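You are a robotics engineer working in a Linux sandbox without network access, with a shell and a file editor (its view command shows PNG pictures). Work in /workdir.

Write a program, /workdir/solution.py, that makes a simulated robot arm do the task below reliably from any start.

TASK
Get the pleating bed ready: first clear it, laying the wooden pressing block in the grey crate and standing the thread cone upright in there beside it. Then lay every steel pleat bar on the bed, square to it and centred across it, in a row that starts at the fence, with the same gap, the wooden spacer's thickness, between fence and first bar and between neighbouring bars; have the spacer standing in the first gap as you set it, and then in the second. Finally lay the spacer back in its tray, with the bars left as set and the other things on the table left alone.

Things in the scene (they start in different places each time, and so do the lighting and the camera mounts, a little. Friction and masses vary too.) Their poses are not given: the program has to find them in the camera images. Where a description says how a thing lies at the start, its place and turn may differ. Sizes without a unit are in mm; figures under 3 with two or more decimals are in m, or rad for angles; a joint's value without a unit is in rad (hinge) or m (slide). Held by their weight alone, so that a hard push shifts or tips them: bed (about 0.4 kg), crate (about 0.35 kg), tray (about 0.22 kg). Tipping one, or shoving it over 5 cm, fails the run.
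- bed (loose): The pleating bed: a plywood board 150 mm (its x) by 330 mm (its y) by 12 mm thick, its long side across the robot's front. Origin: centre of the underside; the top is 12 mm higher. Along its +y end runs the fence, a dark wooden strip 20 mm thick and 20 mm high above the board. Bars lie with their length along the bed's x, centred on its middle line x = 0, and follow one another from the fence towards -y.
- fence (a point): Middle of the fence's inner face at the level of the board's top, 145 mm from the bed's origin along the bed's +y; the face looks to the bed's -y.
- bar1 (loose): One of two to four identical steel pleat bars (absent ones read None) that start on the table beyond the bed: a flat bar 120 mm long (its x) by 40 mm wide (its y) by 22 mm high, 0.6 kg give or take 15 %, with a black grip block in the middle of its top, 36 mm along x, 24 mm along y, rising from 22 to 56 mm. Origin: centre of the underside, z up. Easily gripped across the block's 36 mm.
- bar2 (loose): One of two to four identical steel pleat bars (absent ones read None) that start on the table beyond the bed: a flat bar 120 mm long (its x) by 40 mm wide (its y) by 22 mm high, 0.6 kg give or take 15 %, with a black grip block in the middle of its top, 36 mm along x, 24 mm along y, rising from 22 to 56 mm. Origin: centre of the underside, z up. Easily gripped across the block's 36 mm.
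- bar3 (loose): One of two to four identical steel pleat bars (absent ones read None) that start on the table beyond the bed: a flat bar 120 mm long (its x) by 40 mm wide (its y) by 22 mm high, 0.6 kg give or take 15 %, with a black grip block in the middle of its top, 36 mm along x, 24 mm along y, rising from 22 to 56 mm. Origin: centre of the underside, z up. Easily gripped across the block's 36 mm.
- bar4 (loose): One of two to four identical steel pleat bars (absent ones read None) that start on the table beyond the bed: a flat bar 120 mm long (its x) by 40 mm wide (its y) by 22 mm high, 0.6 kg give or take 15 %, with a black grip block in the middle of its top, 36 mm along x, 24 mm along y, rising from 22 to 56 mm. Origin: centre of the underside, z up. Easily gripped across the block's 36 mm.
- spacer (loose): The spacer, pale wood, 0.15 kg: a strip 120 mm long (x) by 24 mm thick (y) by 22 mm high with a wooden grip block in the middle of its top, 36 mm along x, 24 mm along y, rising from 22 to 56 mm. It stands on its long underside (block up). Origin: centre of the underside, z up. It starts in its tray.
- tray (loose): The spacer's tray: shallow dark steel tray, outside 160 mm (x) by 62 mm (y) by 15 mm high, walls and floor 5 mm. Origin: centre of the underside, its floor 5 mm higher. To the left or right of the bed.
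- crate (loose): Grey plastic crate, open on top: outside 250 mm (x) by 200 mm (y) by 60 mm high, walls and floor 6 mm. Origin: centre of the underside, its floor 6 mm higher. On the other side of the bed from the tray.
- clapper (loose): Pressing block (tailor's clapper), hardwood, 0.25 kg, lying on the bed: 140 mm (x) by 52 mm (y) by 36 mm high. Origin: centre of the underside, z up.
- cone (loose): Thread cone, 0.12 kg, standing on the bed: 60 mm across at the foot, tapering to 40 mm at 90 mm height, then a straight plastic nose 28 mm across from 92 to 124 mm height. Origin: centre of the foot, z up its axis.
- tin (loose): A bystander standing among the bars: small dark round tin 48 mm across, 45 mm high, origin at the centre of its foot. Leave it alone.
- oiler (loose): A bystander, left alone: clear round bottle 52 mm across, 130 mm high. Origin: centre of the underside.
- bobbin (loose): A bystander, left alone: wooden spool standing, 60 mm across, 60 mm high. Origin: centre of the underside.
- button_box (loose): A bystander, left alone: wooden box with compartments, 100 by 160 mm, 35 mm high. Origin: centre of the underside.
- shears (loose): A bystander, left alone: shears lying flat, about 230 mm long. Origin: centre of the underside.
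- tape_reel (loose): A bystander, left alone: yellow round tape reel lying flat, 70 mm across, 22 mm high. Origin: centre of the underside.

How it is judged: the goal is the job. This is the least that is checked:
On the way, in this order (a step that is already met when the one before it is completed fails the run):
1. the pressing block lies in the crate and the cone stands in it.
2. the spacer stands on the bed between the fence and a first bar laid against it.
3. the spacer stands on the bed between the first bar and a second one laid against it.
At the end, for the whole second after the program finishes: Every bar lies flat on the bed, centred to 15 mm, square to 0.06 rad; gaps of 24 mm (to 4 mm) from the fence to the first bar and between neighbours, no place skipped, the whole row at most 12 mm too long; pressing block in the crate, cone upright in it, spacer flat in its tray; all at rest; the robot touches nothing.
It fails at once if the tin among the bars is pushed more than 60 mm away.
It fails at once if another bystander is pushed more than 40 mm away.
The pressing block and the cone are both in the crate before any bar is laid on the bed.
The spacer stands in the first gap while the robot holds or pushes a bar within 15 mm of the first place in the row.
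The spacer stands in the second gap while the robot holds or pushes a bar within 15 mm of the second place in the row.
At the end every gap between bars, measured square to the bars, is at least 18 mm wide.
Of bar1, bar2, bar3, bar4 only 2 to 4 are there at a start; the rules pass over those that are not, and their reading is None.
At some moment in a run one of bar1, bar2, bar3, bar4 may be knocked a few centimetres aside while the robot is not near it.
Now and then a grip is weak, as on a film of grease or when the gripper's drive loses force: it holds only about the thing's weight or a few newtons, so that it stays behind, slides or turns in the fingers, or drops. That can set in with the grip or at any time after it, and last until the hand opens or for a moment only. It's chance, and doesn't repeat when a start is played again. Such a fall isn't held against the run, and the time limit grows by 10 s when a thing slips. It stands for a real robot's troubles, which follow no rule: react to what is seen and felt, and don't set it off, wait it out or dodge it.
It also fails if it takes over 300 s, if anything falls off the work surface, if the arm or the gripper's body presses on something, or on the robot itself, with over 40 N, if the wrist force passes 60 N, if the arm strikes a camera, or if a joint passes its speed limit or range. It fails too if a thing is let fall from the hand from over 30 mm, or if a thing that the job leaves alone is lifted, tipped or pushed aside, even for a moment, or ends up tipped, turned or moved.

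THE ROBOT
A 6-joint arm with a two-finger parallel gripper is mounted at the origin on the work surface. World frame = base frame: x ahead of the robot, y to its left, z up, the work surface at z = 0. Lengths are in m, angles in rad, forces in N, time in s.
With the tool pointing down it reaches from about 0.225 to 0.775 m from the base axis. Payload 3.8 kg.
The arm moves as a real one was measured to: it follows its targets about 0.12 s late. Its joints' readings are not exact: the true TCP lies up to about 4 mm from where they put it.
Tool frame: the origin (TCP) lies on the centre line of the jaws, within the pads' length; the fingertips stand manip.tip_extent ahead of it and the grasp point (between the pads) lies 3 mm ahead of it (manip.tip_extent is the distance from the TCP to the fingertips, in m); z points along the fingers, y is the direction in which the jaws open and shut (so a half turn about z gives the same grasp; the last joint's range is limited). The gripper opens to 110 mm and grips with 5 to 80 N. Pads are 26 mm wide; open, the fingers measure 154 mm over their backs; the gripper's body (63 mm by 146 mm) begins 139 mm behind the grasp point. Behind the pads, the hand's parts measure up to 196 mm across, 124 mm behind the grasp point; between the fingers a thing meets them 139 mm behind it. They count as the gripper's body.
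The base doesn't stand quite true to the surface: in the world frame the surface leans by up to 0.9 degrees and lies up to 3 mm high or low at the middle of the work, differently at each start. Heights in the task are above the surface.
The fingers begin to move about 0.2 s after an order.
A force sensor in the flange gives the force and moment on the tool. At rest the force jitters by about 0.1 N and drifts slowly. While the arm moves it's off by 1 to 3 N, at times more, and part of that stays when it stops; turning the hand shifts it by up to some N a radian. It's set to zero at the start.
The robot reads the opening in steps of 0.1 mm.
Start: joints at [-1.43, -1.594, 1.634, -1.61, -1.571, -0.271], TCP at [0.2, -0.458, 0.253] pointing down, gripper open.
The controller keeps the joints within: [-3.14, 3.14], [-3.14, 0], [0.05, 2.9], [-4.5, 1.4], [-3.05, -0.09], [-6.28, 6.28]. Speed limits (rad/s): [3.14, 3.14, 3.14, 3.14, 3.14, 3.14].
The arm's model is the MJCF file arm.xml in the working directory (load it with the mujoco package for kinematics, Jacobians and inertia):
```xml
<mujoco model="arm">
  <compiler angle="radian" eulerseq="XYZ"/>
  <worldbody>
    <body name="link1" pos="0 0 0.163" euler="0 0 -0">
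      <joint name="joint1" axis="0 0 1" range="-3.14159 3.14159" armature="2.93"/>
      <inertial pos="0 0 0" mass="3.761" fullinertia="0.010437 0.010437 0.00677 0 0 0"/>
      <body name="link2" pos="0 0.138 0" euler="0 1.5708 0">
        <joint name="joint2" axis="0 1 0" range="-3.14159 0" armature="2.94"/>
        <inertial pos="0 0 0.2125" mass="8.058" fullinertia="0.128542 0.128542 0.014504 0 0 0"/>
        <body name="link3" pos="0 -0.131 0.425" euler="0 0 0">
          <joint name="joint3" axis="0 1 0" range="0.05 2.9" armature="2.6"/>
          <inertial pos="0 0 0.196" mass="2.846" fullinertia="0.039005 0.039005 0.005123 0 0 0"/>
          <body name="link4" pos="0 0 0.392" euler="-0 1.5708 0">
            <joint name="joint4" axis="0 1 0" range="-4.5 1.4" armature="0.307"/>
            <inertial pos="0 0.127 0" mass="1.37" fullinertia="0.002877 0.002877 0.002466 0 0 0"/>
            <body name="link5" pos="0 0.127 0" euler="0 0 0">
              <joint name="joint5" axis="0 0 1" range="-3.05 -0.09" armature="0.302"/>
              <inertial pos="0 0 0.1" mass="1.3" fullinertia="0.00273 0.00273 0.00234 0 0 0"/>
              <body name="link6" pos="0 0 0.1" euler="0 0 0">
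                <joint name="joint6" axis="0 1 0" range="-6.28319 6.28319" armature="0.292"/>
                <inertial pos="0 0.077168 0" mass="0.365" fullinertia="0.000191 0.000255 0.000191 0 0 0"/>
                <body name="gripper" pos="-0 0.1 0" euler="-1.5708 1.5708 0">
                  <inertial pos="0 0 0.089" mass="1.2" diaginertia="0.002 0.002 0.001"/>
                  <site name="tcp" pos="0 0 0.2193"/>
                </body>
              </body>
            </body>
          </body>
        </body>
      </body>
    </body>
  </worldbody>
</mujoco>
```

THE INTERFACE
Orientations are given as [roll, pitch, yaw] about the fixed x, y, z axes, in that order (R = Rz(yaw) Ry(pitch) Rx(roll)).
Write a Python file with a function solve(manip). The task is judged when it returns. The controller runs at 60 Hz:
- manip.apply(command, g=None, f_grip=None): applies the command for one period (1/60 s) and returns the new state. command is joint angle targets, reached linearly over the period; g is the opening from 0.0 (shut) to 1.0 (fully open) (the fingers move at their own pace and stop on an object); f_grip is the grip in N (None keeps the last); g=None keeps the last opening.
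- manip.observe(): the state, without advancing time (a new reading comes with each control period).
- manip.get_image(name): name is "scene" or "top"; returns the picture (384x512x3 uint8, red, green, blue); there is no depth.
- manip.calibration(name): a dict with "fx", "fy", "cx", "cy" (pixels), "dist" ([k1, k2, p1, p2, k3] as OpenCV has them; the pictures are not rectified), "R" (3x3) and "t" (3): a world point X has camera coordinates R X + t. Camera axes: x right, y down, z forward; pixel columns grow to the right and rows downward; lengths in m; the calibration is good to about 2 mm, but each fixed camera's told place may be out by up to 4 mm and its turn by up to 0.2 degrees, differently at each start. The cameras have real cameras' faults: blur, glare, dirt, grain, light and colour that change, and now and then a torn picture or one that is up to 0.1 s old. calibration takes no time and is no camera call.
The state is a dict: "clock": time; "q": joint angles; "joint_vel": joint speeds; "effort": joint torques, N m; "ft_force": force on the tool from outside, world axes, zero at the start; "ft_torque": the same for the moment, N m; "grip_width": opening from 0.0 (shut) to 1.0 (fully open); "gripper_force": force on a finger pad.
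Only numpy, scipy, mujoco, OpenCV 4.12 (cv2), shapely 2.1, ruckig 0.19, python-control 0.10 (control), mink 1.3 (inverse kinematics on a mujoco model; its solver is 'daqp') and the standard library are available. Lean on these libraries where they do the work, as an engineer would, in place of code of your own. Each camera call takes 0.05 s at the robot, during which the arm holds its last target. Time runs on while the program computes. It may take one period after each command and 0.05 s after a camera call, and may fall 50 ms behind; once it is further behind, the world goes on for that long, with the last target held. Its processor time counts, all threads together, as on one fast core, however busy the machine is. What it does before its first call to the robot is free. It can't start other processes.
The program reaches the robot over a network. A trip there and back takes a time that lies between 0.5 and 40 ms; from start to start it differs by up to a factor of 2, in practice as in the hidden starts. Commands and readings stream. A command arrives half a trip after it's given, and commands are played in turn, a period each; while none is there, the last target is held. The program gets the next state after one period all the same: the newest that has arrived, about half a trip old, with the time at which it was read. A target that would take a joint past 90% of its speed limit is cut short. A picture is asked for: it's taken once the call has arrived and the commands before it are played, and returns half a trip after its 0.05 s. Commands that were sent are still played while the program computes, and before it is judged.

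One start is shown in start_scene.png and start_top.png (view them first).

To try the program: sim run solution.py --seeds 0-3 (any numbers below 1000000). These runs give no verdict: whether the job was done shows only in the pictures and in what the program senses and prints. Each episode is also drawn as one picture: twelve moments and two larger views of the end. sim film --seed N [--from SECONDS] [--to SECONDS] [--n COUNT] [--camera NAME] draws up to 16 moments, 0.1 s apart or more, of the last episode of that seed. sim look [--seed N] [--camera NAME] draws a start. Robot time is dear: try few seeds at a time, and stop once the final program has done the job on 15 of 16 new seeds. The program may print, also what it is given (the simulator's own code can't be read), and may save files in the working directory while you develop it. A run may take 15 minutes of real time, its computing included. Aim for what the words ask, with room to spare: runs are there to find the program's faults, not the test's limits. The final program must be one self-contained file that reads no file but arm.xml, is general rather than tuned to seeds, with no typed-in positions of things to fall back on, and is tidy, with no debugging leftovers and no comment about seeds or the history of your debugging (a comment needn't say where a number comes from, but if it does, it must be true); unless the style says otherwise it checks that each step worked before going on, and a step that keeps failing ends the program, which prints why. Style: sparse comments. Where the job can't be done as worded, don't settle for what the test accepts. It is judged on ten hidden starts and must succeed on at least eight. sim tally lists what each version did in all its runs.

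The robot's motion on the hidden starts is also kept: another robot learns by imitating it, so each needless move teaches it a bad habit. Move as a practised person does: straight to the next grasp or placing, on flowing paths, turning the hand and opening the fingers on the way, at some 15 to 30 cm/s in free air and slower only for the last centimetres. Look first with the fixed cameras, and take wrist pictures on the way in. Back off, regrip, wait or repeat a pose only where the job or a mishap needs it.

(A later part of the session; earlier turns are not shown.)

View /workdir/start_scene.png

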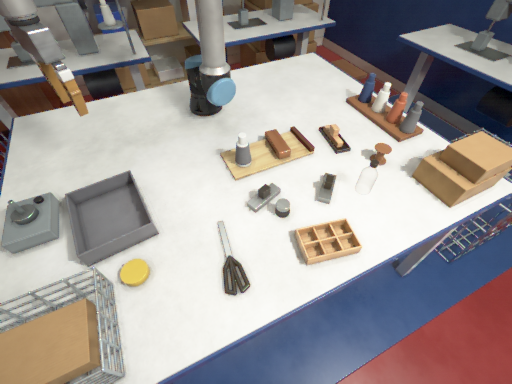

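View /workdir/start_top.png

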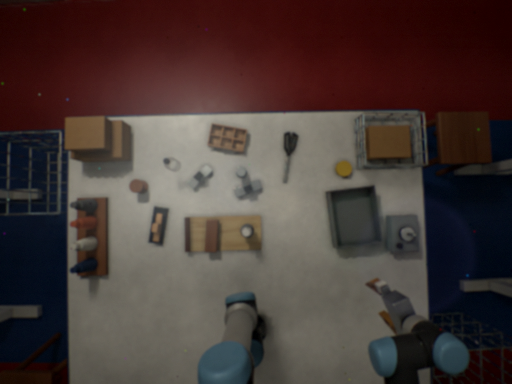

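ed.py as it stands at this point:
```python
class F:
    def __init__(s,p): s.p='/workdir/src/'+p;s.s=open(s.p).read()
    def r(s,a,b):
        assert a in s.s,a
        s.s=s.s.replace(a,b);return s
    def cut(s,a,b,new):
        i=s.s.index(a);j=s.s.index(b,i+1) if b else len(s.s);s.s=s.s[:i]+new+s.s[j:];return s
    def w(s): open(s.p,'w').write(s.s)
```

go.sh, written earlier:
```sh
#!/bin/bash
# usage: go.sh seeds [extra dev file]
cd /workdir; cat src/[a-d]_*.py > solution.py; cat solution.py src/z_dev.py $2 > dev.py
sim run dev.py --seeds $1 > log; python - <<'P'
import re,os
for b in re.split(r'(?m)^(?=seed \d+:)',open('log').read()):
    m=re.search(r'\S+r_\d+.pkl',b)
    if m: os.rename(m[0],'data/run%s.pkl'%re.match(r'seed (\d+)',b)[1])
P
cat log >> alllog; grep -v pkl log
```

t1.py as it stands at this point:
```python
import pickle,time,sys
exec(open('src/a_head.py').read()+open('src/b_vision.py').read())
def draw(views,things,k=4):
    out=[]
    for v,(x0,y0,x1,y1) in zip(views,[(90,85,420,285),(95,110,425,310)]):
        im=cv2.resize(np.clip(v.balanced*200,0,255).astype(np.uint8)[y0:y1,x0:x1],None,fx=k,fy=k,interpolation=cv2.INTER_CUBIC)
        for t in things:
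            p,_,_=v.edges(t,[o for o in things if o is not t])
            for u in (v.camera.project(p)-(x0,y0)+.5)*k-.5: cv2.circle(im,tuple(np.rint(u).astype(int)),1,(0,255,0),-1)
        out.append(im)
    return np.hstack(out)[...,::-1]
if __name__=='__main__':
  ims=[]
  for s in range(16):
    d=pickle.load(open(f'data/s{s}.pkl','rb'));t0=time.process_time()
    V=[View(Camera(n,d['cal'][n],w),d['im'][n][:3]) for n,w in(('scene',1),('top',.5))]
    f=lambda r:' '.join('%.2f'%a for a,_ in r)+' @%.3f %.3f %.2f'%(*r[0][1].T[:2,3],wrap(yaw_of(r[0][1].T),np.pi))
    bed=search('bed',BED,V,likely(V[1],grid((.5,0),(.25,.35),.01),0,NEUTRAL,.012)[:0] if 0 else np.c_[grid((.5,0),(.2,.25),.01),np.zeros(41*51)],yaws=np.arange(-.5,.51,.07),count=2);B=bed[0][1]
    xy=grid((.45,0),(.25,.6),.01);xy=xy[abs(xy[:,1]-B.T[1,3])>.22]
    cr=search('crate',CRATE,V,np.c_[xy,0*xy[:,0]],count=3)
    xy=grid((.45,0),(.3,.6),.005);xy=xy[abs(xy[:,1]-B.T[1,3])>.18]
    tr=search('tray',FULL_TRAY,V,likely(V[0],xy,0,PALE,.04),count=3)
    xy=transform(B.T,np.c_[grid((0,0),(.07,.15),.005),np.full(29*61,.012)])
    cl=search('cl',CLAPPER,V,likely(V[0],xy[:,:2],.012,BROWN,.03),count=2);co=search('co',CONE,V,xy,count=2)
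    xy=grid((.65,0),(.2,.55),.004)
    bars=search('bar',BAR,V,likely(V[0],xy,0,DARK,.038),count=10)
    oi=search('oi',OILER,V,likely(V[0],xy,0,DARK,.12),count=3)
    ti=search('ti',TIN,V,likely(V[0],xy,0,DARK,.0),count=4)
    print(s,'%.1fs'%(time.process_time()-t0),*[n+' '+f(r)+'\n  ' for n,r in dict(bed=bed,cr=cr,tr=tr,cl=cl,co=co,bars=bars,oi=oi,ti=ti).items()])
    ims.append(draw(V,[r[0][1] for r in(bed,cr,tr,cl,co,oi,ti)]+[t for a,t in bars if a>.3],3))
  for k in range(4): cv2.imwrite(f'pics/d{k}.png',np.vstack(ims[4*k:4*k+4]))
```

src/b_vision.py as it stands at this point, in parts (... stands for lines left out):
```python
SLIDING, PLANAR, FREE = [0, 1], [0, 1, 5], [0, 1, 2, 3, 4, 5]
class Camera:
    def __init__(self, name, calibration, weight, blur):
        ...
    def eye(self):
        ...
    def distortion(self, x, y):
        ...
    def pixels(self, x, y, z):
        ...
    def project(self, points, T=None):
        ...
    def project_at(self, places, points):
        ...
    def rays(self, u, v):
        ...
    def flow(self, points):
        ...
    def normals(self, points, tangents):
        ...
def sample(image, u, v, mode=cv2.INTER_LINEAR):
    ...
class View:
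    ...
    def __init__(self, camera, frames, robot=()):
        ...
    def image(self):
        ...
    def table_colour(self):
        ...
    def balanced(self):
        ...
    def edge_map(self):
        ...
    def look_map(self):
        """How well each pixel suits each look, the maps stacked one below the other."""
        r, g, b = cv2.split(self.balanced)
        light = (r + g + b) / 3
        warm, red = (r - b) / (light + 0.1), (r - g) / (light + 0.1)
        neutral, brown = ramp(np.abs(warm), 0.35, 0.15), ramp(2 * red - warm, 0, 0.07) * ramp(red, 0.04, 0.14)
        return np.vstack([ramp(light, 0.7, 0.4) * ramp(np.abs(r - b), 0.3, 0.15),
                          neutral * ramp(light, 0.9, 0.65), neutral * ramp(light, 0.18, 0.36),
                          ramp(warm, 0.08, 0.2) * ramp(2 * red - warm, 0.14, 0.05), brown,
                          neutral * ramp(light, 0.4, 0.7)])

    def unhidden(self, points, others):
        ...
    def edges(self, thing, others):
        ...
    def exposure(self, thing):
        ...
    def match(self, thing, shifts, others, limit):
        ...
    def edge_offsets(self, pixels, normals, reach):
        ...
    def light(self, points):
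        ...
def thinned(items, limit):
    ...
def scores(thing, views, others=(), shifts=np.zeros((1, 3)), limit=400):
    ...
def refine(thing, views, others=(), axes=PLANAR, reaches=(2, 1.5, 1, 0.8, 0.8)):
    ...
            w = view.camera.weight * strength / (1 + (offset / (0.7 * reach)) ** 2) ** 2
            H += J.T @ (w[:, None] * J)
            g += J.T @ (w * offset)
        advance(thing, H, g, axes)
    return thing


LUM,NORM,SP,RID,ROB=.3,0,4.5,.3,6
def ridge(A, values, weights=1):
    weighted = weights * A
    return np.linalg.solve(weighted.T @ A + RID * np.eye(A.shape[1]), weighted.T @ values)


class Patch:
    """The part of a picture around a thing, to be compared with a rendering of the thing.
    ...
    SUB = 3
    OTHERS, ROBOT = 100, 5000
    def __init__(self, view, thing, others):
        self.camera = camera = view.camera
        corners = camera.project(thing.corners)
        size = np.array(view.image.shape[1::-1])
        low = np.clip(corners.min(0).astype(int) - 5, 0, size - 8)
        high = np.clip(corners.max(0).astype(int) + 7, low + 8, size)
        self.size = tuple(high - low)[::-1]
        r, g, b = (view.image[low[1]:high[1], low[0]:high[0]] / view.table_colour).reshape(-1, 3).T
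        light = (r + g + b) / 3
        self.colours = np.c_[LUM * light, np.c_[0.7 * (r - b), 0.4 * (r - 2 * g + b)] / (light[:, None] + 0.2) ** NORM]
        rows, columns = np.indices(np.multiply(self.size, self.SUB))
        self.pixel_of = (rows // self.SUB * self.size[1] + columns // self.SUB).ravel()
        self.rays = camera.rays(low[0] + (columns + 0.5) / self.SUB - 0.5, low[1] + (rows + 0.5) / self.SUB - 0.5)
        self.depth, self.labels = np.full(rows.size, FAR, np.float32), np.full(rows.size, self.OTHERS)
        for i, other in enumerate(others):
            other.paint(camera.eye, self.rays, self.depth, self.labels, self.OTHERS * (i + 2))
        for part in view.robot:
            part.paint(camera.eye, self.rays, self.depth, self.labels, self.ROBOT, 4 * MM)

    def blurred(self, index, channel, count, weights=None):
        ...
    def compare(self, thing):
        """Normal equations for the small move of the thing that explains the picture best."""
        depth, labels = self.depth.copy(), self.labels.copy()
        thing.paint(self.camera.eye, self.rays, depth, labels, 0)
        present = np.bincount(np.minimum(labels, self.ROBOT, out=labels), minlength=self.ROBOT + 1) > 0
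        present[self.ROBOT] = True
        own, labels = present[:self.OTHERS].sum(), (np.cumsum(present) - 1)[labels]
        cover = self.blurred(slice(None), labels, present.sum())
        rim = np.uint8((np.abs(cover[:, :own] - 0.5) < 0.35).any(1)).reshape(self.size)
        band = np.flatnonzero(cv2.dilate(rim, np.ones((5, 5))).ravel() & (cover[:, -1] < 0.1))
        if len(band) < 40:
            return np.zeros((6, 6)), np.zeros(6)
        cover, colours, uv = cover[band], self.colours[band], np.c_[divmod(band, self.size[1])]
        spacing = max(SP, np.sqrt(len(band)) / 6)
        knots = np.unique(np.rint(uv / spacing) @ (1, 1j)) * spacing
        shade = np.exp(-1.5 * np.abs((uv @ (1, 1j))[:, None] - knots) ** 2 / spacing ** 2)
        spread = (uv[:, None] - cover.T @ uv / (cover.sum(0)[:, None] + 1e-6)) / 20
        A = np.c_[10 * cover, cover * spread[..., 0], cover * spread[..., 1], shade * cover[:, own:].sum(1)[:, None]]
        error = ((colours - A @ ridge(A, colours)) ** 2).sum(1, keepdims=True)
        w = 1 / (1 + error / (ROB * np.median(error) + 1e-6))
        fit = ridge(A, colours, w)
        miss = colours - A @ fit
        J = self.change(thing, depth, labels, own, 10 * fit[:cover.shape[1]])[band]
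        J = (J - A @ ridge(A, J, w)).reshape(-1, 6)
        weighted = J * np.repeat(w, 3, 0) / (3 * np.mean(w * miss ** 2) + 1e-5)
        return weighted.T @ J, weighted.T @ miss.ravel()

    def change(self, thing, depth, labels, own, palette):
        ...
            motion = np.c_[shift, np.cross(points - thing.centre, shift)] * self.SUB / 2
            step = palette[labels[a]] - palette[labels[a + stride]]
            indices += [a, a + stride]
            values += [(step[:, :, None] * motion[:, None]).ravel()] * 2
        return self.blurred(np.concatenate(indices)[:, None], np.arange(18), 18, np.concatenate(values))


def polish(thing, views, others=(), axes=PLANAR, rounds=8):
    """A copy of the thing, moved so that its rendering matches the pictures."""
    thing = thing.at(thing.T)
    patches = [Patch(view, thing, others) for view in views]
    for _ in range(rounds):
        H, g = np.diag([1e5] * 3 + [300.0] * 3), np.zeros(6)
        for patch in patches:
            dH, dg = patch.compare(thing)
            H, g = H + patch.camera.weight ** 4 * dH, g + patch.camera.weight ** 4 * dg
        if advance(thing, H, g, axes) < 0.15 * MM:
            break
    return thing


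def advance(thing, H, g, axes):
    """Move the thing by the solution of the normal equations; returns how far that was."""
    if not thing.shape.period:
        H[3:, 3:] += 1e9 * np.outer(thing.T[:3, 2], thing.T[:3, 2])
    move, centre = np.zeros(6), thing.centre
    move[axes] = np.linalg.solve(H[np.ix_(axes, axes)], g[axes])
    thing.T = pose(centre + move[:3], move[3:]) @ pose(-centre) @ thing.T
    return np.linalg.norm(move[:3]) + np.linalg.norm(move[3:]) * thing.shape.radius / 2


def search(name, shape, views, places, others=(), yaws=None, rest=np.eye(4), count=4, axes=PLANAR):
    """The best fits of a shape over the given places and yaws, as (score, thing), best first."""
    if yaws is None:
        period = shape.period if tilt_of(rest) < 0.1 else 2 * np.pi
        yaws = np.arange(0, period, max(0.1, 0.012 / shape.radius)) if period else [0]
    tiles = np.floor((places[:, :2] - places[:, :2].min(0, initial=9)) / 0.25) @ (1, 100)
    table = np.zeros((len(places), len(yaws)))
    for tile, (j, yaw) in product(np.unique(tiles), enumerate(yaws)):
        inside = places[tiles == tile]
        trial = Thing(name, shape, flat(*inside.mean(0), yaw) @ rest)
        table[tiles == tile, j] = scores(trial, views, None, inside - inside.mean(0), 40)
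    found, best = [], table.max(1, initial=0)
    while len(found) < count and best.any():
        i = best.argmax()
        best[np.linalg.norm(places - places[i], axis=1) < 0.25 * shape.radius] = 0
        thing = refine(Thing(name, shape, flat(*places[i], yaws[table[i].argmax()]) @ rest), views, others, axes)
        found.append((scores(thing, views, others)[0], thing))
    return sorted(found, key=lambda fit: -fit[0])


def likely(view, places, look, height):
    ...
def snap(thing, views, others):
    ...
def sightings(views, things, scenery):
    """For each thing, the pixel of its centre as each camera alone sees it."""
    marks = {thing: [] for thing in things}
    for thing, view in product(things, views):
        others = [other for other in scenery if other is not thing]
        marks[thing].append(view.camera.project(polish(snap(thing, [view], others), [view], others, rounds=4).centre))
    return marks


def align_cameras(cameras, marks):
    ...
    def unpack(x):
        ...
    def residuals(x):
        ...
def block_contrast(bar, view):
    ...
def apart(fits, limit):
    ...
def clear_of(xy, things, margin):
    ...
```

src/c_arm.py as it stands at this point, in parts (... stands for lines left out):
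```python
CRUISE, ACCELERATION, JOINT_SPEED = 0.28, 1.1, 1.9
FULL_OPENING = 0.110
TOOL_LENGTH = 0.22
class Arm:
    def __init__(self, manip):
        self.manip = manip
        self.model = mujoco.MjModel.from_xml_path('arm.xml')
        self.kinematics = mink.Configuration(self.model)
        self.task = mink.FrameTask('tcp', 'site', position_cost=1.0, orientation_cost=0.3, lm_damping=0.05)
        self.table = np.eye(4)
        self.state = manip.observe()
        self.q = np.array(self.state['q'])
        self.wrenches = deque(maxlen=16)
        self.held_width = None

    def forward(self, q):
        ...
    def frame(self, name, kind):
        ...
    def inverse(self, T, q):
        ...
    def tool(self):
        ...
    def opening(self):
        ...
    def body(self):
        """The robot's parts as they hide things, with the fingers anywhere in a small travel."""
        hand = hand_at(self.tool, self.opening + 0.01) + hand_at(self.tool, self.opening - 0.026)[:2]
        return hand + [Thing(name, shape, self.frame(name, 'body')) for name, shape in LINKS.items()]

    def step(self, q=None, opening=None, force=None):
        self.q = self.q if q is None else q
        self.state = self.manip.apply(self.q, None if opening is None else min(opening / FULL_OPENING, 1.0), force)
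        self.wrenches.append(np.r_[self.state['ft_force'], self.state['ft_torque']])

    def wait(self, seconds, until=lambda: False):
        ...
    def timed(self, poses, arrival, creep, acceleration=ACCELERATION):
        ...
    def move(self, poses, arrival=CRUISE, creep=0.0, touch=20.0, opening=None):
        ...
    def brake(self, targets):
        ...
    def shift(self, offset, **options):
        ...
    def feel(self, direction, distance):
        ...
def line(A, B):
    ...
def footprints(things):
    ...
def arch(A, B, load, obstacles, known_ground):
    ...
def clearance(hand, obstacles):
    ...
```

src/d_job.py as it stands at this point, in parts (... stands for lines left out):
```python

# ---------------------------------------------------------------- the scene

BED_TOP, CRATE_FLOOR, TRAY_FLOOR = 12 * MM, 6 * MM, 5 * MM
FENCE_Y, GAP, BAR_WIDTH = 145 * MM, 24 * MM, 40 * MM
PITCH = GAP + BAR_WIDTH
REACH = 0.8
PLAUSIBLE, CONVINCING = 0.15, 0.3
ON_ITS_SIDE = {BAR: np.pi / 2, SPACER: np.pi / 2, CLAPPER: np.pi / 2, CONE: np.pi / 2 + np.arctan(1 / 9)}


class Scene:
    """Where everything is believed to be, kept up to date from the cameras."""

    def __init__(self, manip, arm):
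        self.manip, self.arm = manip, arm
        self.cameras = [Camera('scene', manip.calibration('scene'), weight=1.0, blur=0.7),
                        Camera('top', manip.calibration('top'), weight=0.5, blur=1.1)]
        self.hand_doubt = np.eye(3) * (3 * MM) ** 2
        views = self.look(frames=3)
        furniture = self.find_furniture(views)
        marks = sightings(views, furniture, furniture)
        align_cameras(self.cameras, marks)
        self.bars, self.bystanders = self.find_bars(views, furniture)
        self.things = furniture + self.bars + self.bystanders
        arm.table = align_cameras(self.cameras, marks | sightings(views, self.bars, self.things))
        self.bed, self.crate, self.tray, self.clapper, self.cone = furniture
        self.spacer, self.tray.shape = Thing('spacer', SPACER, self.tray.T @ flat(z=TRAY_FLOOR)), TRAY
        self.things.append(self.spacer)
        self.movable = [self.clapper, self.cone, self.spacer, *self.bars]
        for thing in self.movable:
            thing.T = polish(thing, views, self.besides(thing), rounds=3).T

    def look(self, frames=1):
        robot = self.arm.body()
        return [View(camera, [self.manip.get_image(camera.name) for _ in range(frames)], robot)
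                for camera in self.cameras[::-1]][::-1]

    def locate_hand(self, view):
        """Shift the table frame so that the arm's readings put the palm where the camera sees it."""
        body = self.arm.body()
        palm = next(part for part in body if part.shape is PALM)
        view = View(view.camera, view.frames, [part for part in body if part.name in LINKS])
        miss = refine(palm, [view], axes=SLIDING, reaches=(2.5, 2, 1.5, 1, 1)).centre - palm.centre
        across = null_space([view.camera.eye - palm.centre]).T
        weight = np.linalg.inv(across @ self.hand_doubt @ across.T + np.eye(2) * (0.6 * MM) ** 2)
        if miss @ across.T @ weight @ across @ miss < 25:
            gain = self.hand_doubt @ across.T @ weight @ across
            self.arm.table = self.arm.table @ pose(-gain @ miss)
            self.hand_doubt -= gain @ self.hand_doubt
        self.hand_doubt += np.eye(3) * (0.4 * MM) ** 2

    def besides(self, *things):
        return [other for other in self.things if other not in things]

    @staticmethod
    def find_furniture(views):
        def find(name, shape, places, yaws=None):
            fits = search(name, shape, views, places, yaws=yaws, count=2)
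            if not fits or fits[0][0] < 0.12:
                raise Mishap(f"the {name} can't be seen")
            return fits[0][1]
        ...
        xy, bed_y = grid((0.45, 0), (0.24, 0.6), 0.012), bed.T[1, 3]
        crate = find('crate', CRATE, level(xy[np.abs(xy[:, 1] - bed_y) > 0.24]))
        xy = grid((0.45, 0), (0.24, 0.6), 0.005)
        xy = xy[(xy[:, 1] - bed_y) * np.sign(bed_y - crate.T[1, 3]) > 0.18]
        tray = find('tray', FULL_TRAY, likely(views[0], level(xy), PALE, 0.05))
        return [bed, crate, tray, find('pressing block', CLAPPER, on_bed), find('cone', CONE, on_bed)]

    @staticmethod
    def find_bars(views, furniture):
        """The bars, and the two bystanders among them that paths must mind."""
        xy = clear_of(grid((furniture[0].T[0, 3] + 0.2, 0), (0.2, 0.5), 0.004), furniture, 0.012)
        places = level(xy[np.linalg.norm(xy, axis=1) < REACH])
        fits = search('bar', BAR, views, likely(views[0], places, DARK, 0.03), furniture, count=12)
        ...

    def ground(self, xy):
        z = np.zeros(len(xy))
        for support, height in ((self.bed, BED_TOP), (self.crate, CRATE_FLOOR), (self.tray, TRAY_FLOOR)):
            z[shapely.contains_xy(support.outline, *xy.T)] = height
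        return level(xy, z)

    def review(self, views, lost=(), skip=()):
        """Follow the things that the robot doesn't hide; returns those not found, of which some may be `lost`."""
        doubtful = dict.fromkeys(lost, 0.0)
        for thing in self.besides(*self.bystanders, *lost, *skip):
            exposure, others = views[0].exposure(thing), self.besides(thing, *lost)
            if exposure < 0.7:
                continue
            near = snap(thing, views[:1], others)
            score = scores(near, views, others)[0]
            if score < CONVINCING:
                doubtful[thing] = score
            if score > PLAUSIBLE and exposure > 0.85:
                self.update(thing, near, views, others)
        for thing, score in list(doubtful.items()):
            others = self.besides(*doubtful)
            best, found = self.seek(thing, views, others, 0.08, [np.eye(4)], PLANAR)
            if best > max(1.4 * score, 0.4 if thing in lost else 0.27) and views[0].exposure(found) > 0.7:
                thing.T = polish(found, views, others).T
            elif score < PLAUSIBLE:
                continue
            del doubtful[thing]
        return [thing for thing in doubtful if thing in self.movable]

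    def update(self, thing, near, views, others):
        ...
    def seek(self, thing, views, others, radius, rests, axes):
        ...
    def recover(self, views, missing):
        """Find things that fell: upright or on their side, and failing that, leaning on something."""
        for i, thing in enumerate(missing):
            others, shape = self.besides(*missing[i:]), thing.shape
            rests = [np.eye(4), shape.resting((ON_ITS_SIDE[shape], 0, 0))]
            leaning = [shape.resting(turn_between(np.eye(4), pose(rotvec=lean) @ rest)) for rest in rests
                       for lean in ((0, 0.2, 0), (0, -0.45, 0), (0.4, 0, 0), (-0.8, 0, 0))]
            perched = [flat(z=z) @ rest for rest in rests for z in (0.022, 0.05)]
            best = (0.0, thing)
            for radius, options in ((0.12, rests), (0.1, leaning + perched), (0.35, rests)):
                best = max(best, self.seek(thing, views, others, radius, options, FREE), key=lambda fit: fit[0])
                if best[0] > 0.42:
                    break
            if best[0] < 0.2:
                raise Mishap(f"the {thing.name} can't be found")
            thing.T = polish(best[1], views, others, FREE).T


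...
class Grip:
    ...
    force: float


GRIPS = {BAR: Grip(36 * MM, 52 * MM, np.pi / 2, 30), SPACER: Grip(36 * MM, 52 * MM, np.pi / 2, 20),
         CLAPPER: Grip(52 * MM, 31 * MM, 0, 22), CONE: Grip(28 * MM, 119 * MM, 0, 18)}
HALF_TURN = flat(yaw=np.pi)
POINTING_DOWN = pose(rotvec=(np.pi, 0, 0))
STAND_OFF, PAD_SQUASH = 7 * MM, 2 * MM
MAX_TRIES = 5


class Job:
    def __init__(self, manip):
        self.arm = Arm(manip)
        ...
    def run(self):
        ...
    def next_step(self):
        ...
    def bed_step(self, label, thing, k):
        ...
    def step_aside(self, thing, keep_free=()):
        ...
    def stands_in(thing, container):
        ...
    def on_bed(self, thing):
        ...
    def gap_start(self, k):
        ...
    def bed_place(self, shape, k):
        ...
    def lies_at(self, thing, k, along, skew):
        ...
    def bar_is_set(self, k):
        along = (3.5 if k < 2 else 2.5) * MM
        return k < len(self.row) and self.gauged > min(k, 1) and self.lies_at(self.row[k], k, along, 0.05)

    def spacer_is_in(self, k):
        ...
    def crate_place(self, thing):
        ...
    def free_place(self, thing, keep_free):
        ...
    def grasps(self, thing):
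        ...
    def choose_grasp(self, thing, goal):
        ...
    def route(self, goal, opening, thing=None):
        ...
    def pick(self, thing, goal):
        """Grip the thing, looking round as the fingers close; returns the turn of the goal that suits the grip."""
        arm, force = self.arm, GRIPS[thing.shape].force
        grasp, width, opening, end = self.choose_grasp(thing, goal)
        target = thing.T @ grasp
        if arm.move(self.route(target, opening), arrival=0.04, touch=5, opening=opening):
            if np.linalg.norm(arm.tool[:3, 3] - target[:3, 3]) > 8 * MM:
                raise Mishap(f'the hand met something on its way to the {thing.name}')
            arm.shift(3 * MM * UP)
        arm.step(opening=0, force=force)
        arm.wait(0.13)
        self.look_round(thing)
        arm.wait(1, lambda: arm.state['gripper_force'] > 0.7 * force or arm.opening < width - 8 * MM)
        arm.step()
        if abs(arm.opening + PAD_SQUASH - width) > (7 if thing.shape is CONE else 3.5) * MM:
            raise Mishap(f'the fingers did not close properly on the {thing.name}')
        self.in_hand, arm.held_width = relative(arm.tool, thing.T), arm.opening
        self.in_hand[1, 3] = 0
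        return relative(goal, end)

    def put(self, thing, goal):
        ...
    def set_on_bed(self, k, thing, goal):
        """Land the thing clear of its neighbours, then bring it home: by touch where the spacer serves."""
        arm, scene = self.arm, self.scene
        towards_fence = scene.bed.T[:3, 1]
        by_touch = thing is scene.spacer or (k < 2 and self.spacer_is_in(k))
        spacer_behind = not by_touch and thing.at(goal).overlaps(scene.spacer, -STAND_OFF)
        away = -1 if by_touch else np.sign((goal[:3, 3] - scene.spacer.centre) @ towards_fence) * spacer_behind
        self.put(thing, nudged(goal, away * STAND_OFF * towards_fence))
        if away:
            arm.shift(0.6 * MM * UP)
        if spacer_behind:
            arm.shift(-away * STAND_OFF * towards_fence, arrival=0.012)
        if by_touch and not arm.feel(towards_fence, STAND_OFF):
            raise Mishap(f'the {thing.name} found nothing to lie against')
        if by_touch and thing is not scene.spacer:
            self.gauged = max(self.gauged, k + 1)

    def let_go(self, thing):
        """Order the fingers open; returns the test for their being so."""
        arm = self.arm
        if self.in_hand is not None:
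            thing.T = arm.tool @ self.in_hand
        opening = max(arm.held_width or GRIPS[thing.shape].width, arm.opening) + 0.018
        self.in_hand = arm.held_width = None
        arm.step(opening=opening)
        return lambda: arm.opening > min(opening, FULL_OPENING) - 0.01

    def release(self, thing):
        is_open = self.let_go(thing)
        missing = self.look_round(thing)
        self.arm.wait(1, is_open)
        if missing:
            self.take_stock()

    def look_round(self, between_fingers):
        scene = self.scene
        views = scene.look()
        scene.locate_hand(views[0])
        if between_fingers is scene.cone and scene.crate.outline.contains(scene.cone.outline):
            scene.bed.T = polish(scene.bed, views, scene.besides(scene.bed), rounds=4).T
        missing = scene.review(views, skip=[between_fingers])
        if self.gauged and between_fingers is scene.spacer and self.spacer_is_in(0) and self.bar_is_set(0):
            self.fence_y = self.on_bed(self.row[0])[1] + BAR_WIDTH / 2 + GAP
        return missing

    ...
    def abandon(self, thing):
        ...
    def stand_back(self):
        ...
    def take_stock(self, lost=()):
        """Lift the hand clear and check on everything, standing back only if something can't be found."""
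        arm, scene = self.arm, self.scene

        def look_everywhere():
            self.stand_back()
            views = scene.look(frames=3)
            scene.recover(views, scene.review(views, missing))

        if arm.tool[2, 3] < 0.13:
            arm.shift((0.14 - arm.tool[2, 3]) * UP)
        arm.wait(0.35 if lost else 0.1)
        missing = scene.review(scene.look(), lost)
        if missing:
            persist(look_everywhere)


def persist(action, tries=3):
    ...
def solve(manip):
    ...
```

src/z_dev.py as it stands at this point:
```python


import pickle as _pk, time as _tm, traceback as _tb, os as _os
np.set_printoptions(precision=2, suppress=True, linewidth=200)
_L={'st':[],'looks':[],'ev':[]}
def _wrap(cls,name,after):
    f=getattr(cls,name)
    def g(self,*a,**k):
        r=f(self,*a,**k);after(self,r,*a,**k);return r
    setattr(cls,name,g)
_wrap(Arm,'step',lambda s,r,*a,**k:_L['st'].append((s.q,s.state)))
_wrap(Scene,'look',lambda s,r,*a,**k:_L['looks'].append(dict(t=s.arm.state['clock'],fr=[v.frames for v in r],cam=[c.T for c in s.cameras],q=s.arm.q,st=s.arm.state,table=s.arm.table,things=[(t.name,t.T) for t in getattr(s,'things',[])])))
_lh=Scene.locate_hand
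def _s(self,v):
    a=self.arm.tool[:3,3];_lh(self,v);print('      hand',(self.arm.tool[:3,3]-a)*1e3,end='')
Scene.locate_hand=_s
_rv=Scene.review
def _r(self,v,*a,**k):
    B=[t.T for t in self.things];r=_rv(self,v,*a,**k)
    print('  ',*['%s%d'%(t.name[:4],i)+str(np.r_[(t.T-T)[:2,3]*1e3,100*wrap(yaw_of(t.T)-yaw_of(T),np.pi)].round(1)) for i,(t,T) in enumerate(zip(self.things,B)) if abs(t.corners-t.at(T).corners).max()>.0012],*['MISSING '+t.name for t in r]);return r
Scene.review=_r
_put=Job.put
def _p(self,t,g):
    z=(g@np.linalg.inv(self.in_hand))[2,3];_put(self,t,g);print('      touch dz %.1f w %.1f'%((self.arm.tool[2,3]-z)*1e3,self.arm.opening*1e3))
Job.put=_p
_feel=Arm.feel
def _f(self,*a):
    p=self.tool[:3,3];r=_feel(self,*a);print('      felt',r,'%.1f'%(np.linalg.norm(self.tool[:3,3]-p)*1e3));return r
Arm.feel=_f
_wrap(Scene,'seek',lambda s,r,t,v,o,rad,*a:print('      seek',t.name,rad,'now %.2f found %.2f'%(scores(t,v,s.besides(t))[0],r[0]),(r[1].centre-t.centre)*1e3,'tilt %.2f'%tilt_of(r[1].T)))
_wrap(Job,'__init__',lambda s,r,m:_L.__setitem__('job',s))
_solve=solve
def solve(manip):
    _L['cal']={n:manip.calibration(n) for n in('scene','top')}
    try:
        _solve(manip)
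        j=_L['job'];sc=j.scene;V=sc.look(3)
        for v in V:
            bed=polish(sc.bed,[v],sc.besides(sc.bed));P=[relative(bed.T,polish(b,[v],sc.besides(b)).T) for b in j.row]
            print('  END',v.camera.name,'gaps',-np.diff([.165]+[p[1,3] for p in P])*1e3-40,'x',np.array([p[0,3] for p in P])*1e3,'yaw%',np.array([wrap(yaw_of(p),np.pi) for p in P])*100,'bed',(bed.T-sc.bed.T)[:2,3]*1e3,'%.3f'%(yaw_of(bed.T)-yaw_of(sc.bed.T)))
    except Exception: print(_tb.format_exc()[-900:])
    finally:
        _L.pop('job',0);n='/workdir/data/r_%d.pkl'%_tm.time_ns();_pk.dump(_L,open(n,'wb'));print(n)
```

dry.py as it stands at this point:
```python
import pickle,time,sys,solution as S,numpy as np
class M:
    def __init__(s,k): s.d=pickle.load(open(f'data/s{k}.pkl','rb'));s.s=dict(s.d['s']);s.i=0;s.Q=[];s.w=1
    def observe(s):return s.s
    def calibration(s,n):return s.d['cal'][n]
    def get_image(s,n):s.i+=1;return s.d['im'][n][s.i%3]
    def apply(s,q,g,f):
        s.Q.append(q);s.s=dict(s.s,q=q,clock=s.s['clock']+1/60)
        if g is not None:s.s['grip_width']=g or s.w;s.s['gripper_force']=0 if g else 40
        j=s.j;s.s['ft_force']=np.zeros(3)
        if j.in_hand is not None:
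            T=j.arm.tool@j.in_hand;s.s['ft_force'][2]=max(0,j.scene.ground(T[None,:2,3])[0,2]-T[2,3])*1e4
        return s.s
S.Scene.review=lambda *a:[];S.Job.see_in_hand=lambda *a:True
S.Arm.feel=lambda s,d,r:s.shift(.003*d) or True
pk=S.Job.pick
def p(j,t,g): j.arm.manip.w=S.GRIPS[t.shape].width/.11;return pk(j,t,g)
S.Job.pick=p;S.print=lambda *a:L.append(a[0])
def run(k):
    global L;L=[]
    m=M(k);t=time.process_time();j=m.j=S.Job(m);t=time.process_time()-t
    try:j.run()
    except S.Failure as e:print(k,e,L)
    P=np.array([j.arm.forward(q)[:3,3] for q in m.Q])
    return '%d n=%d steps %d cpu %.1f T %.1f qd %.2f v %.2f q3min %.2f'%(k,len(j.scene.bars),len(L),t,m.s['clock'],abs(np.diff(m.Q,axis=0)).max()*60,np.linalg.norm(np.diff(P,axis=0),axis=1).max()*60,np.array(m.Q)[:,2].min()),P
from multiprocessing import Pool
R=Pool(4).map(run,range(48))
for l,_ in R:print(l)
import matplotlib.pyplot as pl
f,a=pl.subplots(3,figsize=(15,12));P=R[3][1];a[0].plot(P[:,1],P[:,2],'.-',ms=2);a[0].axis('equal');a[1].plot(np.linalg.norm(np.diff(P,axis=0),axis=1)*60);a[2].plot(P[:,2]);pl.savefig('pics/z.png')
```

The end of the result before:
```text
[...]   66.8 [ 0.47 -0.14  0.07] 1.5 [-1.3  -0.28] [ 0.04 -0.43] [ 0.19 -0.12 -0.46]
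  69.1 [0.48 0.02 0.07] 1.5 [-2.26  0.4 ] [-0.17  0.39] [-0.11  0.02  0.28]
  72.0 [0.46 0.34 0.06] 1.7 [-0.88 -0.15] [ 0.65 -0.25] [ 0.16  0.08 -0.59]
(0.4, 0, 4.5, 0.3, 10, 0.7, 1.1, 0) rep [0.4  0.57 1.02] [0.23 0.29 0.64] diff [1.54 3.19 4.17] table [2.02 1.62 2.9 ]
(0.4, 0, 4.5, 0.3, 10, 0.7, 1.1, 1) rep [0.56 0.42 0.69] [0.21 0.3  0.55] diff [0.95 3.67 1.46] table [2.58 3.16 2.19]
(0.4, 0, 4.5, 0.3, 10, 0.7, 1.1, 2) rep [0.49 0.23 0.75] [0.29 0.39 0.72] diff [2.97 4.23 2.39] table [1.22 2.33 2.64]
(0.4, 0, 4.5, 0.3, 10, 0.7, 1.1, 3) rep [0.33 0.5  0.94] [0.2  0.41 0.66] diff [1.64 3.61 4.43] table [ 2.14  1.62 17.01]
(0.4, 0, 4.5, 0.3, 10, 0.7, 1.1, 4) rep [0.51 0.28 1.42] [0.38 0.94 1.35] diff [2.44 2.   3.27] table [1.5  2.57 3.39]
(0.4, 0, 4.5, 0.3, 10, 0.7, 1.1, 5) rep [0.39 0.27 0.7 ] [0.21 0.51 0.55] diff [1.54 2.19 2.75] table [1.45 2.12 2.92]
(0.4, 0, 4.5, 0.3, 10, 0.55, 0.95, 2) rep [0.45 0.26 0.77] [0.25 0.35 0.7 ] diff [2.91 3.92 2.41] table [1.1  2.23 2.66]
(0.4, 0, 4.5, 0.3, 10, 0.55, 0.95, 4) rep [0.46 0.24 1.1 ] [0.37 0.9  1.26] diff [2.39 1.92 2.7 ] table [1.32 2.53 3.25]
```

```bash
cd /workdir; python - <<'E'
from ed import F
f=F('b_vision.py')
f.r("        light = (r + g + b) / 3\n        self.colours = np.c_[LUM * light, np.c_[0.7 * (r - b), 0.4 * (r - 2 * g + b)] / (light[:, None] + 0.2) ** NORM]","        self.colours = np.c_[0.12 * (r + g + b), 0.7 * (r - b), 0.4 * (r - 2 * g + b)]")
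f.r("max(SP,","max(4.5,").r("+ RID * np.eye(A","+ 0.3 * np.eye(A").r("(ROB * np.median","(10 * np.median").r("LUM,NORM,SP,RID,ROB=.3,0,4.5,.3,6\n","")
f.r("def advance(",'''def settle(thing, views, others, axes=PLANAR):
    """The rendering finds the right edges; the edge fit then places them best."""
    return refine(polish(thing, views, others, axes), views, others, axes, reaches=(1.2, 1))


def advance(''').r("axes=PLANAR, rounds=8):","axes=PLANAR):").r("for _ in range(rounds):","for _ in range(len(axes) + 1):").r(", rounds=4).centre",").centre")
f.w()
f=F('c_arm.py')
f.r("        hand = hand_at(self.tool, self.opening + 0.01) + hand_at(self.tool, self.opening - 0.026)[:2]\n","        hand = hand_at(self.tool, self.opening) + hand_at(self.tool, self.final_opening)[:2]\n")
f.r("with the fingers anywhere in a small travel","with the fingers both where they are and where they are going")
f.r("        self.held_width = None\n","        self.final_opening, self.held_width = self.opening, None\n")
f.r("        self.state = self.manip.apply","        self.final_opening = opening or self.final_opening\n        self.state = self.manip.apply")
f.cut("    def feel","def line",'''    def feel(self, direction, distance, push):
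        """Creep sideways, just clear of the ground, until the held thing meets the given push.

        The push is read from the moment on the tool, which is far steadier than the force.
        """
        beyond, axis = 6 * MM, np.cross(UP, direction) / TOOL_LENGTH
        end = self.tool[:3, 3] @ direction + distance + beyond
        for _ in range(4):
            self.shift(MM * UP)
            path = line(self.tool, nudged(self.tool, (end - self.tool[:3, 3] @ direction) * direction))
            wrenches, readings = [], deque(maxlen=3)
            for q in self.timed(path, 0.006, beyond + 1.5 * MM, acceleration=0.06)[0]:
                self.step(q)
                readings.append(self.state['q'])
                wrenches.append(self.wrenches[-1])
                change = np.mean(wrenches[-2:], 0) - np.median(wrenches[:9], 0)
                if change[3:] @ axis > push:
                    break
            else:
                return False
            self.step(np.array(readings[0]))
            dragging = change[2] > 1.3
            if not dragging:
                return True
        return False


''').w()
f=F('d_job.py')
f.r("        self.hand_doubt = np.eye(3) * (3 * MM) ** 2\n","        self.hand_doubt = np.diag([3 * MM] * 3 + [0.003, 0.003, 0.006]) ** 2\n        self.released = {}\n")
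f.cut("        for thing in self.movable:\n            thing.T = polish","    def look",'''        for thing in self.besides(*self.bystanders, self.tray):
            thing.T = settle(thing, views, self.besides(thing)).T
        self.usual = {thing: scores(thing, views, self.besides(thing))[0] for thing in self.things}

''')
f.r("        self.spacer, self.tray.shape =","        self.tray.T = settle(self.tray, views, self.besides(self.tray)).T\n        self.spacer, self.tray.shape =")
f.cut("    def locate_hand","    @staticmethod",'''    def locate_hand(self, view):
        body = self.arm.body()
        palm = next(part for part in body if part.shape is PALM)
        view = View(view.camera, view.frames, [part for part in body if part.name in LINKS])
        seen = refine(palm, [view], axes=SLIDING, reaches=(2.5, 2, 2, 1.5, 1, 1))
        self.correct_hand(palm.centre, seen.centre, null_space([view.camera.eye - palm.centre]).T, 0.9 * MM)

    def correct_hand(self, read, seen, directions, noise):
        """Kalman update of the table frame, from a point on the hand as the joints give it and as it is seen."""
        pivot = self.bed.T[:3, 3]
        H, miss = np.c_[directions, np.cross(read - pivot, directions)], directions @ (seen - read)
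        weight = np.linalg.inv(H @ self.hand_doubt @ H.T + noise ** 2 * np.eye(len(H)))
        if miss @ weight @ miss < 16:
            gain = self.hand_doubt @ H.T @ weight
            move = gain @ miss
            self.arm.table = self.arm.table @ pose(pivot - move[:3], -move[3:]) @ pose(-pivot)
            self.hand_doubt -= gain @ H @ self.hand_doubt

''')
f.cut("    def review","    def seek",'''    def note_release(self, thing):
        self.released[thing] = self.arm.q
        self.usual[thing] = min(self.usual[thing], 0.4 if thing.shape is BAR else 0.3)

    def review(self, views, things, lost=()):
        """Follow the things that the robot doesn't hide, seek the lost ones, and return those not found."""
        doubtful = dict.fromkeys(lost, 0.0)
        for thing in things:
            exposure, others = max(view.exposure(thing) for view in views), self.besides(thing, *lost)
            if thing in lost or exposure < 0.7:
                continue
            near = refine(thing, views, others, reaches=(2, 1.2, 1))
            if thing in self.released or np.linalg.norm(near.centre - thing.centre) > 2 * MM:
                near = settle(near, views, others)
            score = scores(near, views, others)[0]
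            if score < 0.72 * self.usual[thing]:
                doubtful[thing] = score
            elif exposure > 0.85:
                self.update(thing, near, score)
        for thing, score in list(doubtful.items()):
            others = self.besides(thing, *[other for other in doubtful if doubtful[other] < FAINT])
            best, found = self.seek(thing, views, others, 0.09, [np.eye(4)], PLANAR)
            needed = min(0.4, 0.9 * self.usual[thing]) if thing in lost else 0.25
            if best > max(1.5 * score, needed) and views[0].exposure(found) > 0.7:
                self.released.pop(thing, None)
                thing.T, self.usual[thing] = settle(found, views, others).T, best
            elif score > FAINT:
                self.usual[thing] = score
            else:
                continue
            del doubtful[thing]
        return [thing for thing in doubtful if thing in self.movable]

    def update(self, thing, seen, score):
        """Take a sighting in; small differences are mostly noise, and are averaged."""
        shift, turn = seen.T[:3, 3] - thing.T[:3, 3], turn_between(thing.T, seen.T)
        q = self.released.pop(thing, None)
        if q is not None and thing.shape in (BAR, SPACER):
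            tool = self.arm.forward(q)
            self.correct_hand(tool[:3, 3], seen.centre, tool[None, :3, 1], (0.6 if thing.shape is BAR else 1.5) * MM)
        thing.T = nudged(thing.T, shift * (1 if q is not None or np.linalg.norm(shift) > 3 * MM else 0.5),
                         turn * (1 if np.linalg.norm(turn) > 0.055 else 0.35))
        self.usual[thing] = score

''')
f.r("PLAUSIBLE, CONVINCING = 0.15, 0.3","FAINT = 0.14")
f.r("if best[0] > 0.42:","if best[0] > np.clip(self.usual[thing], 0.32, 0.42):").r("thing.T = polish(best[1], views, others, FREE).T","self.released.pop(thing, None)\n            thing.T, self.usual[thing] = settle(best[1], views, others, FREE).T, best[0]")
f.r("        arm.step(opening=0, force=force)\n","        arm.step(opening=0, force=force)\n        arm.final_opening = width\n")
f.r("(3.5 if k < 2 else 2.5)","(3 if k < 2 else 2.6)").r("STAND_OFF, PAD_SQUASH = 7","STAND_OFF, PAD_SQUASH = 6")
f.cut("        if away:\n","    def let_go",'''        if spacer_behind:
            arm.shift(MM * UP - away * STAND_OFF * towards_fence, arrival=0.012)
        if not by_touch:
            return
        if not arm.feel(towards_fence, STAND_OFF, push=0.7 if thing is scene.spacer else 1.2):
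            raise Mishap(f'the {thing.name} found nothing to lie against')
        felt = arm.tool @ self.in_hand
        thing.T = nudged(felt, (goal - felt)[:3, 3] @ towards_fence / 2 * towards_fence)
        self.in_hand = relative(arm.tool, thing.T)
        if thing is not scene.spacer:
            self.gauged = max(self.gauged, k + 1)
        elif k == 0:
            self.fence_y = self.on_bed(thing)[1] + GAP / 2

''')
f.r("        missing = self.look_round(thing)\n","        self.scene.note_release(thing)\n        missing = self.look_round(thing)\n")
f.cut("        if between_fingers is scene.cone","        if self.gauged and",'''        watched = [thing for thing in scene.besides(between_fingers)
                   if thing.shape in (BED, BAR, SPACER) or thing in scene.released]
        missing = scene.review(views, watched)
''')
f.r("self.spacer_is_in(0) and self.bar_is_set(0):","self.spacer_is_in(0) and self.bar_is_set(0):")
f.r("scene.review(views, missing))","scene.review(views, things, missing))").r("scene.review(scene.look(), lost)","scene.review(scene.look(), things, lost)").r("        arm, scene = self.arm, self.scene\n\n        def look_e","        arm, scene = self.arm, self.scene\n        things = scene.besides(*scene.bystanders)\n\n        def look_e")
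f.w()
f=F('z_dev.py').r("print('      hand',(self.arm.tool[:3,3]-a)*1e3,end='')","d=(self.arm.tool[:3,3]-a)*1e3;abs(d).max()>1.5 and print('      hand',d)")
f.r("    print('  ',*[","    _pr(*[").r("_rv=","_pr=lambda *a:a and print('     ',*a)\n_rv=").r(">.0012",">.0016")
f.r("bed=polish(sc.bed,","bed=settle(sc.bed,").r("polish(b,","settle(b,").r("print('      touch dz %.1f w %.1f'%((self.arm.tool[2,3]-z)*1e3,self.arm.opening*1e3))","abs(self.arm.tool[2,3]-z)>.002 and print('      touch dz %.1f'%((self.arm.tool[2,3]-z)*1e3))").r("        for v in V:","        print('  fence %.1f'%(j.fence_y*1e3))\n        for v in V:").w()
E
./go.sh 0,22,29,37
```

```text
seed 0: ran (3.5 s, 1.79 s of it while the program computed)
  peaks (forces smoothed over 0.04 s; joint_speed as a share of its limit): {'wrist_N': 0.03, 'joint_speed': 0.0}
  printed:
    ecent call last):
      File "/workdir/dev.py", line 1395, in solve
        _solve(manip)
        ~~~~~~^^^^^^^
      File "/workdir/dev.py", line 1355, in solve
        Job(manip).run()
        ~~~^^^^^^^
      File "/workdir/dev.py", line 1367, in g
        r=f(self,*a,**k);after(self,r,*a,**k);return r
      File "/workdir/dev.py", line 1056, in __init__
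        self.scene = persist(lambda: Scene(manip, self.arm))
                     ~~~~~~~^^^^^^^^^^^^^^^^^^^^^^^^^^^^^^^^
      File "/workdir/dev.py", line 1347, in persist
        return action()
      File "/workdir/dev.py", line 1056, in <lambda>
        self.scene = persist(lambda: Scene(manip, self.arm))
                                     ~~~~~^^^^^^^^^^^^^^^^^
      File "/workdir/dev.py", line 891, in __init__
        self.tray.T = settle(self.tray, views, self.besides(self.tray)).T
                                               ^^^^^^^^^^^^
    AttributeError: 'Scene' object has no attribute 'besides'
    
seed 22: ran (3.62 s, 1.89 s of it while the program computed)
  peaks (forces smoothed over 0.04 s; joint_speed as a share of its limit): {'wrist_N': 0.04, 'joint_speed': 0.0}
  printed:
    ecent call last):
      File "/workdir/dev.py", line 1395, in solve
        _solve(manip)
        ~~~~~~^^^^^^^
      File "/workdir/dev.py", line 1355, in solve
        Job(manip).run()
        ~~~^^^^^^^
      File "/workdir/dev.py", line 1367, in g
        r=f(self,*a,**k);after(self,r,*a,**k);return r
      File "/workdir/dev.py", line 1056, in __init__
        self.scene = persist(lambda: Scene(manip, self.arm))
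                     ~~~~~~~^^^^^^^^^^^^^^^^^^^^^^^^^^^^^^^^
      File "/workdir/dev.py", line 1347, in persist
        return action()
      File "/workdir/dev.py", line 1056, in <lambda>
        self.scene = persist(lambda: Scene(manip, self.arm))
                                     ~~~~~^^^^^^^^^^^^^^^^^
      File "/workdir/dev.py", line 891, in __init__
        self.tray.T = settle(self.tray, views, self.besides(self.tray)).T
                                               ^^^^^^^^^^^^
    AttributeError: 'Scene' object has no attribute 'besides'
    
seed 29: ran (3.62 s, 1.93 s of it while the program computed)
  peaks (forces smoothed over 0.04 s; joint_speed as a share of its limit): {'wrist_N': 0.05, 'joint_speed': 0.0}
  printed:
    ecent call last):
      File "/workdir/dev.py", line 1395, in solve
        _solve(manip)
        ~~~~~~^^^^^^^
      File "/workdir/dev.py", line 1355, in solve
        Job(manip).run()
        ~~~^^^^^^^
      File "/workdir/dev.py", line 1367, in g
        r=f(self,*a,**k);after(self,r,*a,**k);return r
      File "/workdir/dev.py", line 1056, in __init__
        self.scene = persist(lambda: Scene(manip, self.arm))
                     ~~~~~~~^^^^^^^^^^^^^^^^^^^^^^^^^^^^^^^^
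      File "/workdir/dev.py", line 1347, in persist
        return action()
      File "/workdir/dev.py", line 1056, in <lambda>
        self.scene = persist(lambda: Scene(manip, self.arm))
                                     ~~~~~^^^^^^^^^^^^^^^^^
      File "/workdir/dev.py", line 891, in __init__
        self.tray.T = settle(self.tray, views, self.besides(self.tray)).T
                                               ^^^^^^^^^^^^
    AttributeError: 'Scene' object has no attribute 'besides'
    
seed 37: ran (3.67 s, 1.94 s of it while the program computed)
  peaks (forces smoothed over 0.04 s; joint_speed as a share of its limit): {'wrist_N': 0.04, 'joint_speed': 0.0}
  printed:
    ecent call last):
      File "/workdir/dev.py", line 1395, in solve
        _solve(manip)
        ~~~~~~^^^^^^^
      File "/workdir/dev.py", line 1355, in solve
        Job(manip).run()
        ~~~^^^^^^^
      File "/workdir/dev.py", line 1367, in g
        r=f(self,*a,**k);after(self,r,*a,**k);return r
      File "/workdir/dev.py", line 1056, in __init__
        self.scene = persist(lambda: Scene(manip, self.arm))
                     ~~~~~~~^^^^^^^^^^^^^^^^^^^^^^^^^^^^^^^^
      File "/workdir/dev.py", line 1347, in persist
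        return action()
      File "/workdir/dev.py", line 1056, in <lambda>
        self.scene = persist(lambda: Scene(manip, self.arm))
                                     ~~~~~^^^^^^^^^^^^^^^^^
      File "/workdir/dev.py", line 891, in __init__
        self.tray.T = settle(self.tray, views, self.besides(self.tray)).T
                                               ^^^^^^^^^^^^
    AttributeError: 'Scene' object has no attribute 'besides'
    
4 run
```

```bash
cd /workdir; python - <<'E'
from ed import F
F('d_job.py').r("    def locate_hand","    def besides(self, *things):\n        return [other for other in self.things if other not in things]\n\n    def locate_hand").w()
E
wc -l src/*; sed -i 's/S.Scene.review=lambda \*a:\[\];S.Job.see_in_hand=lambda \*a:True/rv=S.Scene.review;S.Scene.review=lambda s,*a:rv(s,*a) if s.arm.state["clock"]<4 else [];lh=S.Scene.locate_hand;S.Scene.locate_hand=lambda s,v:s.arm.state["clock"]<4 and lh(s,v)/; s/S.Arm.feel=lambda s,d,r:s.shift(.003\*d)/S.Arm.feel=lambda s,d,r,push:s.shift(r*d)/; s/map(run,range(48))/map(run,range(int(sys.argv[1])))/' dry.py
sed -i 's/^sim run/OMP_NUM_THREADS=1 OPENBLAS_NUM_THREADS=1 python dry.py 4 >\/dev\/null || exit 1\nsim run/' go.sh; ./go.sh 0,22,29,37
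```

```text
  267 src/a_head.py
  405 src/b_vision.py
  190 src/c_arm.py
  499 src/d_job.py
   45 src/z_dev.py
 1406 total
seed 0: ran (21.21 s, 2.83 s of it while the program computed)
  peaks (forces smoothed over 0.04 s; joint_speed as a share of its limit): {'wrist_N': 9.49, 'joint_speed': 0.29}
  printed:
      0.0 s: putting the pressing block in the crate
          hand [ 0.49 -1.79 -1.7 ]
      9.5 s: putting the cone in the crate
          pres3[-2.   1.2  0.2]
     14.3 s: standing the spacer in gap 1
          hand [2.5  0.16 1.16]
          cone4[-2.5  2.  -0. ]
    Traceback (most recent call last):
      File "/workdir/dev.py", line 1398, in solve
        _solve(manip)
        ~~~~~~^^^^^^^
      File "/workdir/dev.py", line 1358, in solve
        Job(manip).run()
        ~~~~~~~~~~~~~~^^
      File "/workdir/dev.py", line 1083, in run
        set_down(thing, goal @ turn)
        ~~~~~~~~^^^^^^^^^^^^^^^^^^^^
      File "/workdir/dev.py", line 1270, in set_on_bed
        if not arm.feel(towards_fence, STAND_OFF, push=0.7 if thing is scene.spacer else 1.2):
               ~~~~~~~~^^^^^^^^^^^^^^^^^^^^^^^^^^^^^^^^^^^^^^^^^^^^^^^^^^^^^^^^^^^^^^^^^^^^^^
    TypeError: _f() got an unexpected keyword argument 'push'
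    
seed 22: ran (21.39 s, 2.63 s of it while the program computed)
  peaks (forces smoothed over 0.04 s; joint_speed as a share of its limit): {'wrist_N': 10.59, 'joint_speed': 0.25}
  printed:
      0.0 s: putting the pressing block in the crate
          hand [-3.23  0.54  0.32]
      9.3 s: putting the cone in the crate
          pres3[1.3 5.1 0.1]
     14.0 s: standing the spacer in gap 1
          cone4[ 0.9  3.2 -0. ]
    Traceback (most recent call last):
      File "/workdir/dev.py", line 1398, in solve
        _solve(manip)
        ~~~~~~^^^^^^^
      File "/workdir/dev.py", line 1358, in solve
        Job(manip).run()
        ~~~~~~~~~~~~~~^^
      File "/workdir/dev.py", line 1083, in run
        set_down(thing, goal @ turn)
        ~~~~~~~~^^^^^^^^^^^^^^^^^^^^
      File "/workdir/dev.py", line 1270, in set_on_bed
        if not arm.feel(towards_fence, STAND_OFF, push=0.7 if thing is scene.spacer else 1.2):
               ~~~~~~~~^^^^^^^^^^^^^^^^^^^^^^^^^^^^^^^^^^^^^^^^^^^^^^^^^^^^^^^^^^^^^^^^^^^^^^
    TypeError: _f() got an unexpected keyword argument 'push'
    
seed 29: ran (21.48 s, 2.39 s of it while the program computed)
  peaks (forces smoothed over 0.04 s; joint_speed as a share of its limit): {'wrist_N': 10.89, 'joint_speed': 0.26}
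  printed:
      0.0 s: putting the pressing block in the crate
          hand [ 0.16 -2.53 -1.81]
          touch dz -2.8
          hand [-1.9   1.08 -0.69]
      9.1 s: putting the cone in the crate
          pres3[ 7.6  4.3 -0.4]
          touch dz -2.1
     13.7 s: standing the spacer in gap 1
          hand [ 2.15 -0.2  -0.49]
          cone4[4.7 3.5 0. ]
          touch dz -2.6
    Traceback (most recent call last):
      File "/workdir/dev.py", line 1398, in solve
        _solve(manip)
        ~~~~~~^^^^^^^
      File "/workdir/dev.py", line 1358, in solve
        Job(manip).run()
        ~~~~~~~~~~~~~~^^
      File "/workdir/dev.py", line 1083, in run
        set_down(thing, goal @ turn)
        ~~~~~~~~^^^^^^^^^^^^^^^^^^^^
      File "/workdir/dev.py", line 1270, in set_on_bed
        if not arm.feel(towards_fence, STAND_OFF, push=0.7 if thing is scene.spacer else 1.2):
               ~~~~~~~~^^^^^^^^^^^^^^^^^^^^^^^^^^^^^^^^^^^^^^^^^^^^^^^^^^^^^^^^^^^^^^^^^^^^^^
    TypeError: _f() got an unexpected keyword argument 'push'
    
seed 37: ran (21.17 s, 2.64 s of it while the program computed)
  peaks (forces smoothed over 0.04 s; joint_speed as a share of its limit): {'wrist_N': 12.23, 'joint_speed': 0.51}
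  printed:
      0.0 s: putting the pressing block in the crate
          hand [ 0.77 -1.46 -1.55]
          hand [-2.37  1.44 -1.38]
      9.2 s: putting the cone in the crate
          pres3[ 3.2 -0.4 -0.1]
     13.9 s: standing the spacer in gap 1
          cone4[ 1.6  3.  -0. ]
    Traceback (most recent call last):
      File "/workdir/dev.py", line 1398, in solve
        _solve(manip)
        ~~~~~~^^^^^^^
      File "/workdir/dev.py", line 1358, in solve
        Job(manip).run()
        ~~~~~~~~~~~~~~^^
      File "/workdir/dev.py", line 1083, in run
        set_down(thing, goal @ turn)
        ~~~~~~~~^^^^^^^^^^^^^^^^^^^^
      File "/workdir/dev.py", line 1270, in set_on_bed
        if not arm.feel(towards_fence, STAND_OFF, push=0.7 if thing is scene.spacer else 1.2):
               ~~~~~~~~^^^^^^^^^^^^^^^^^^^^^^^^^^^^^^^^^^^^^^^^^^^^^^^^^^^^^^^^^^^^^^^^^^^^^^
    TypeError: _f() got an unexpected keyword argument 'push'
    
seed 0 drawn, picture: /workdir/pics/film_64_0.png
seed 22 drawn, picture: /workdir/pics/film_64_22.png
seed 29 drawn, picture: /workdir/pics/film_64_29.png
seed 37 drawn, picture: /workdir/pics/film_64_37.png
4 run
```

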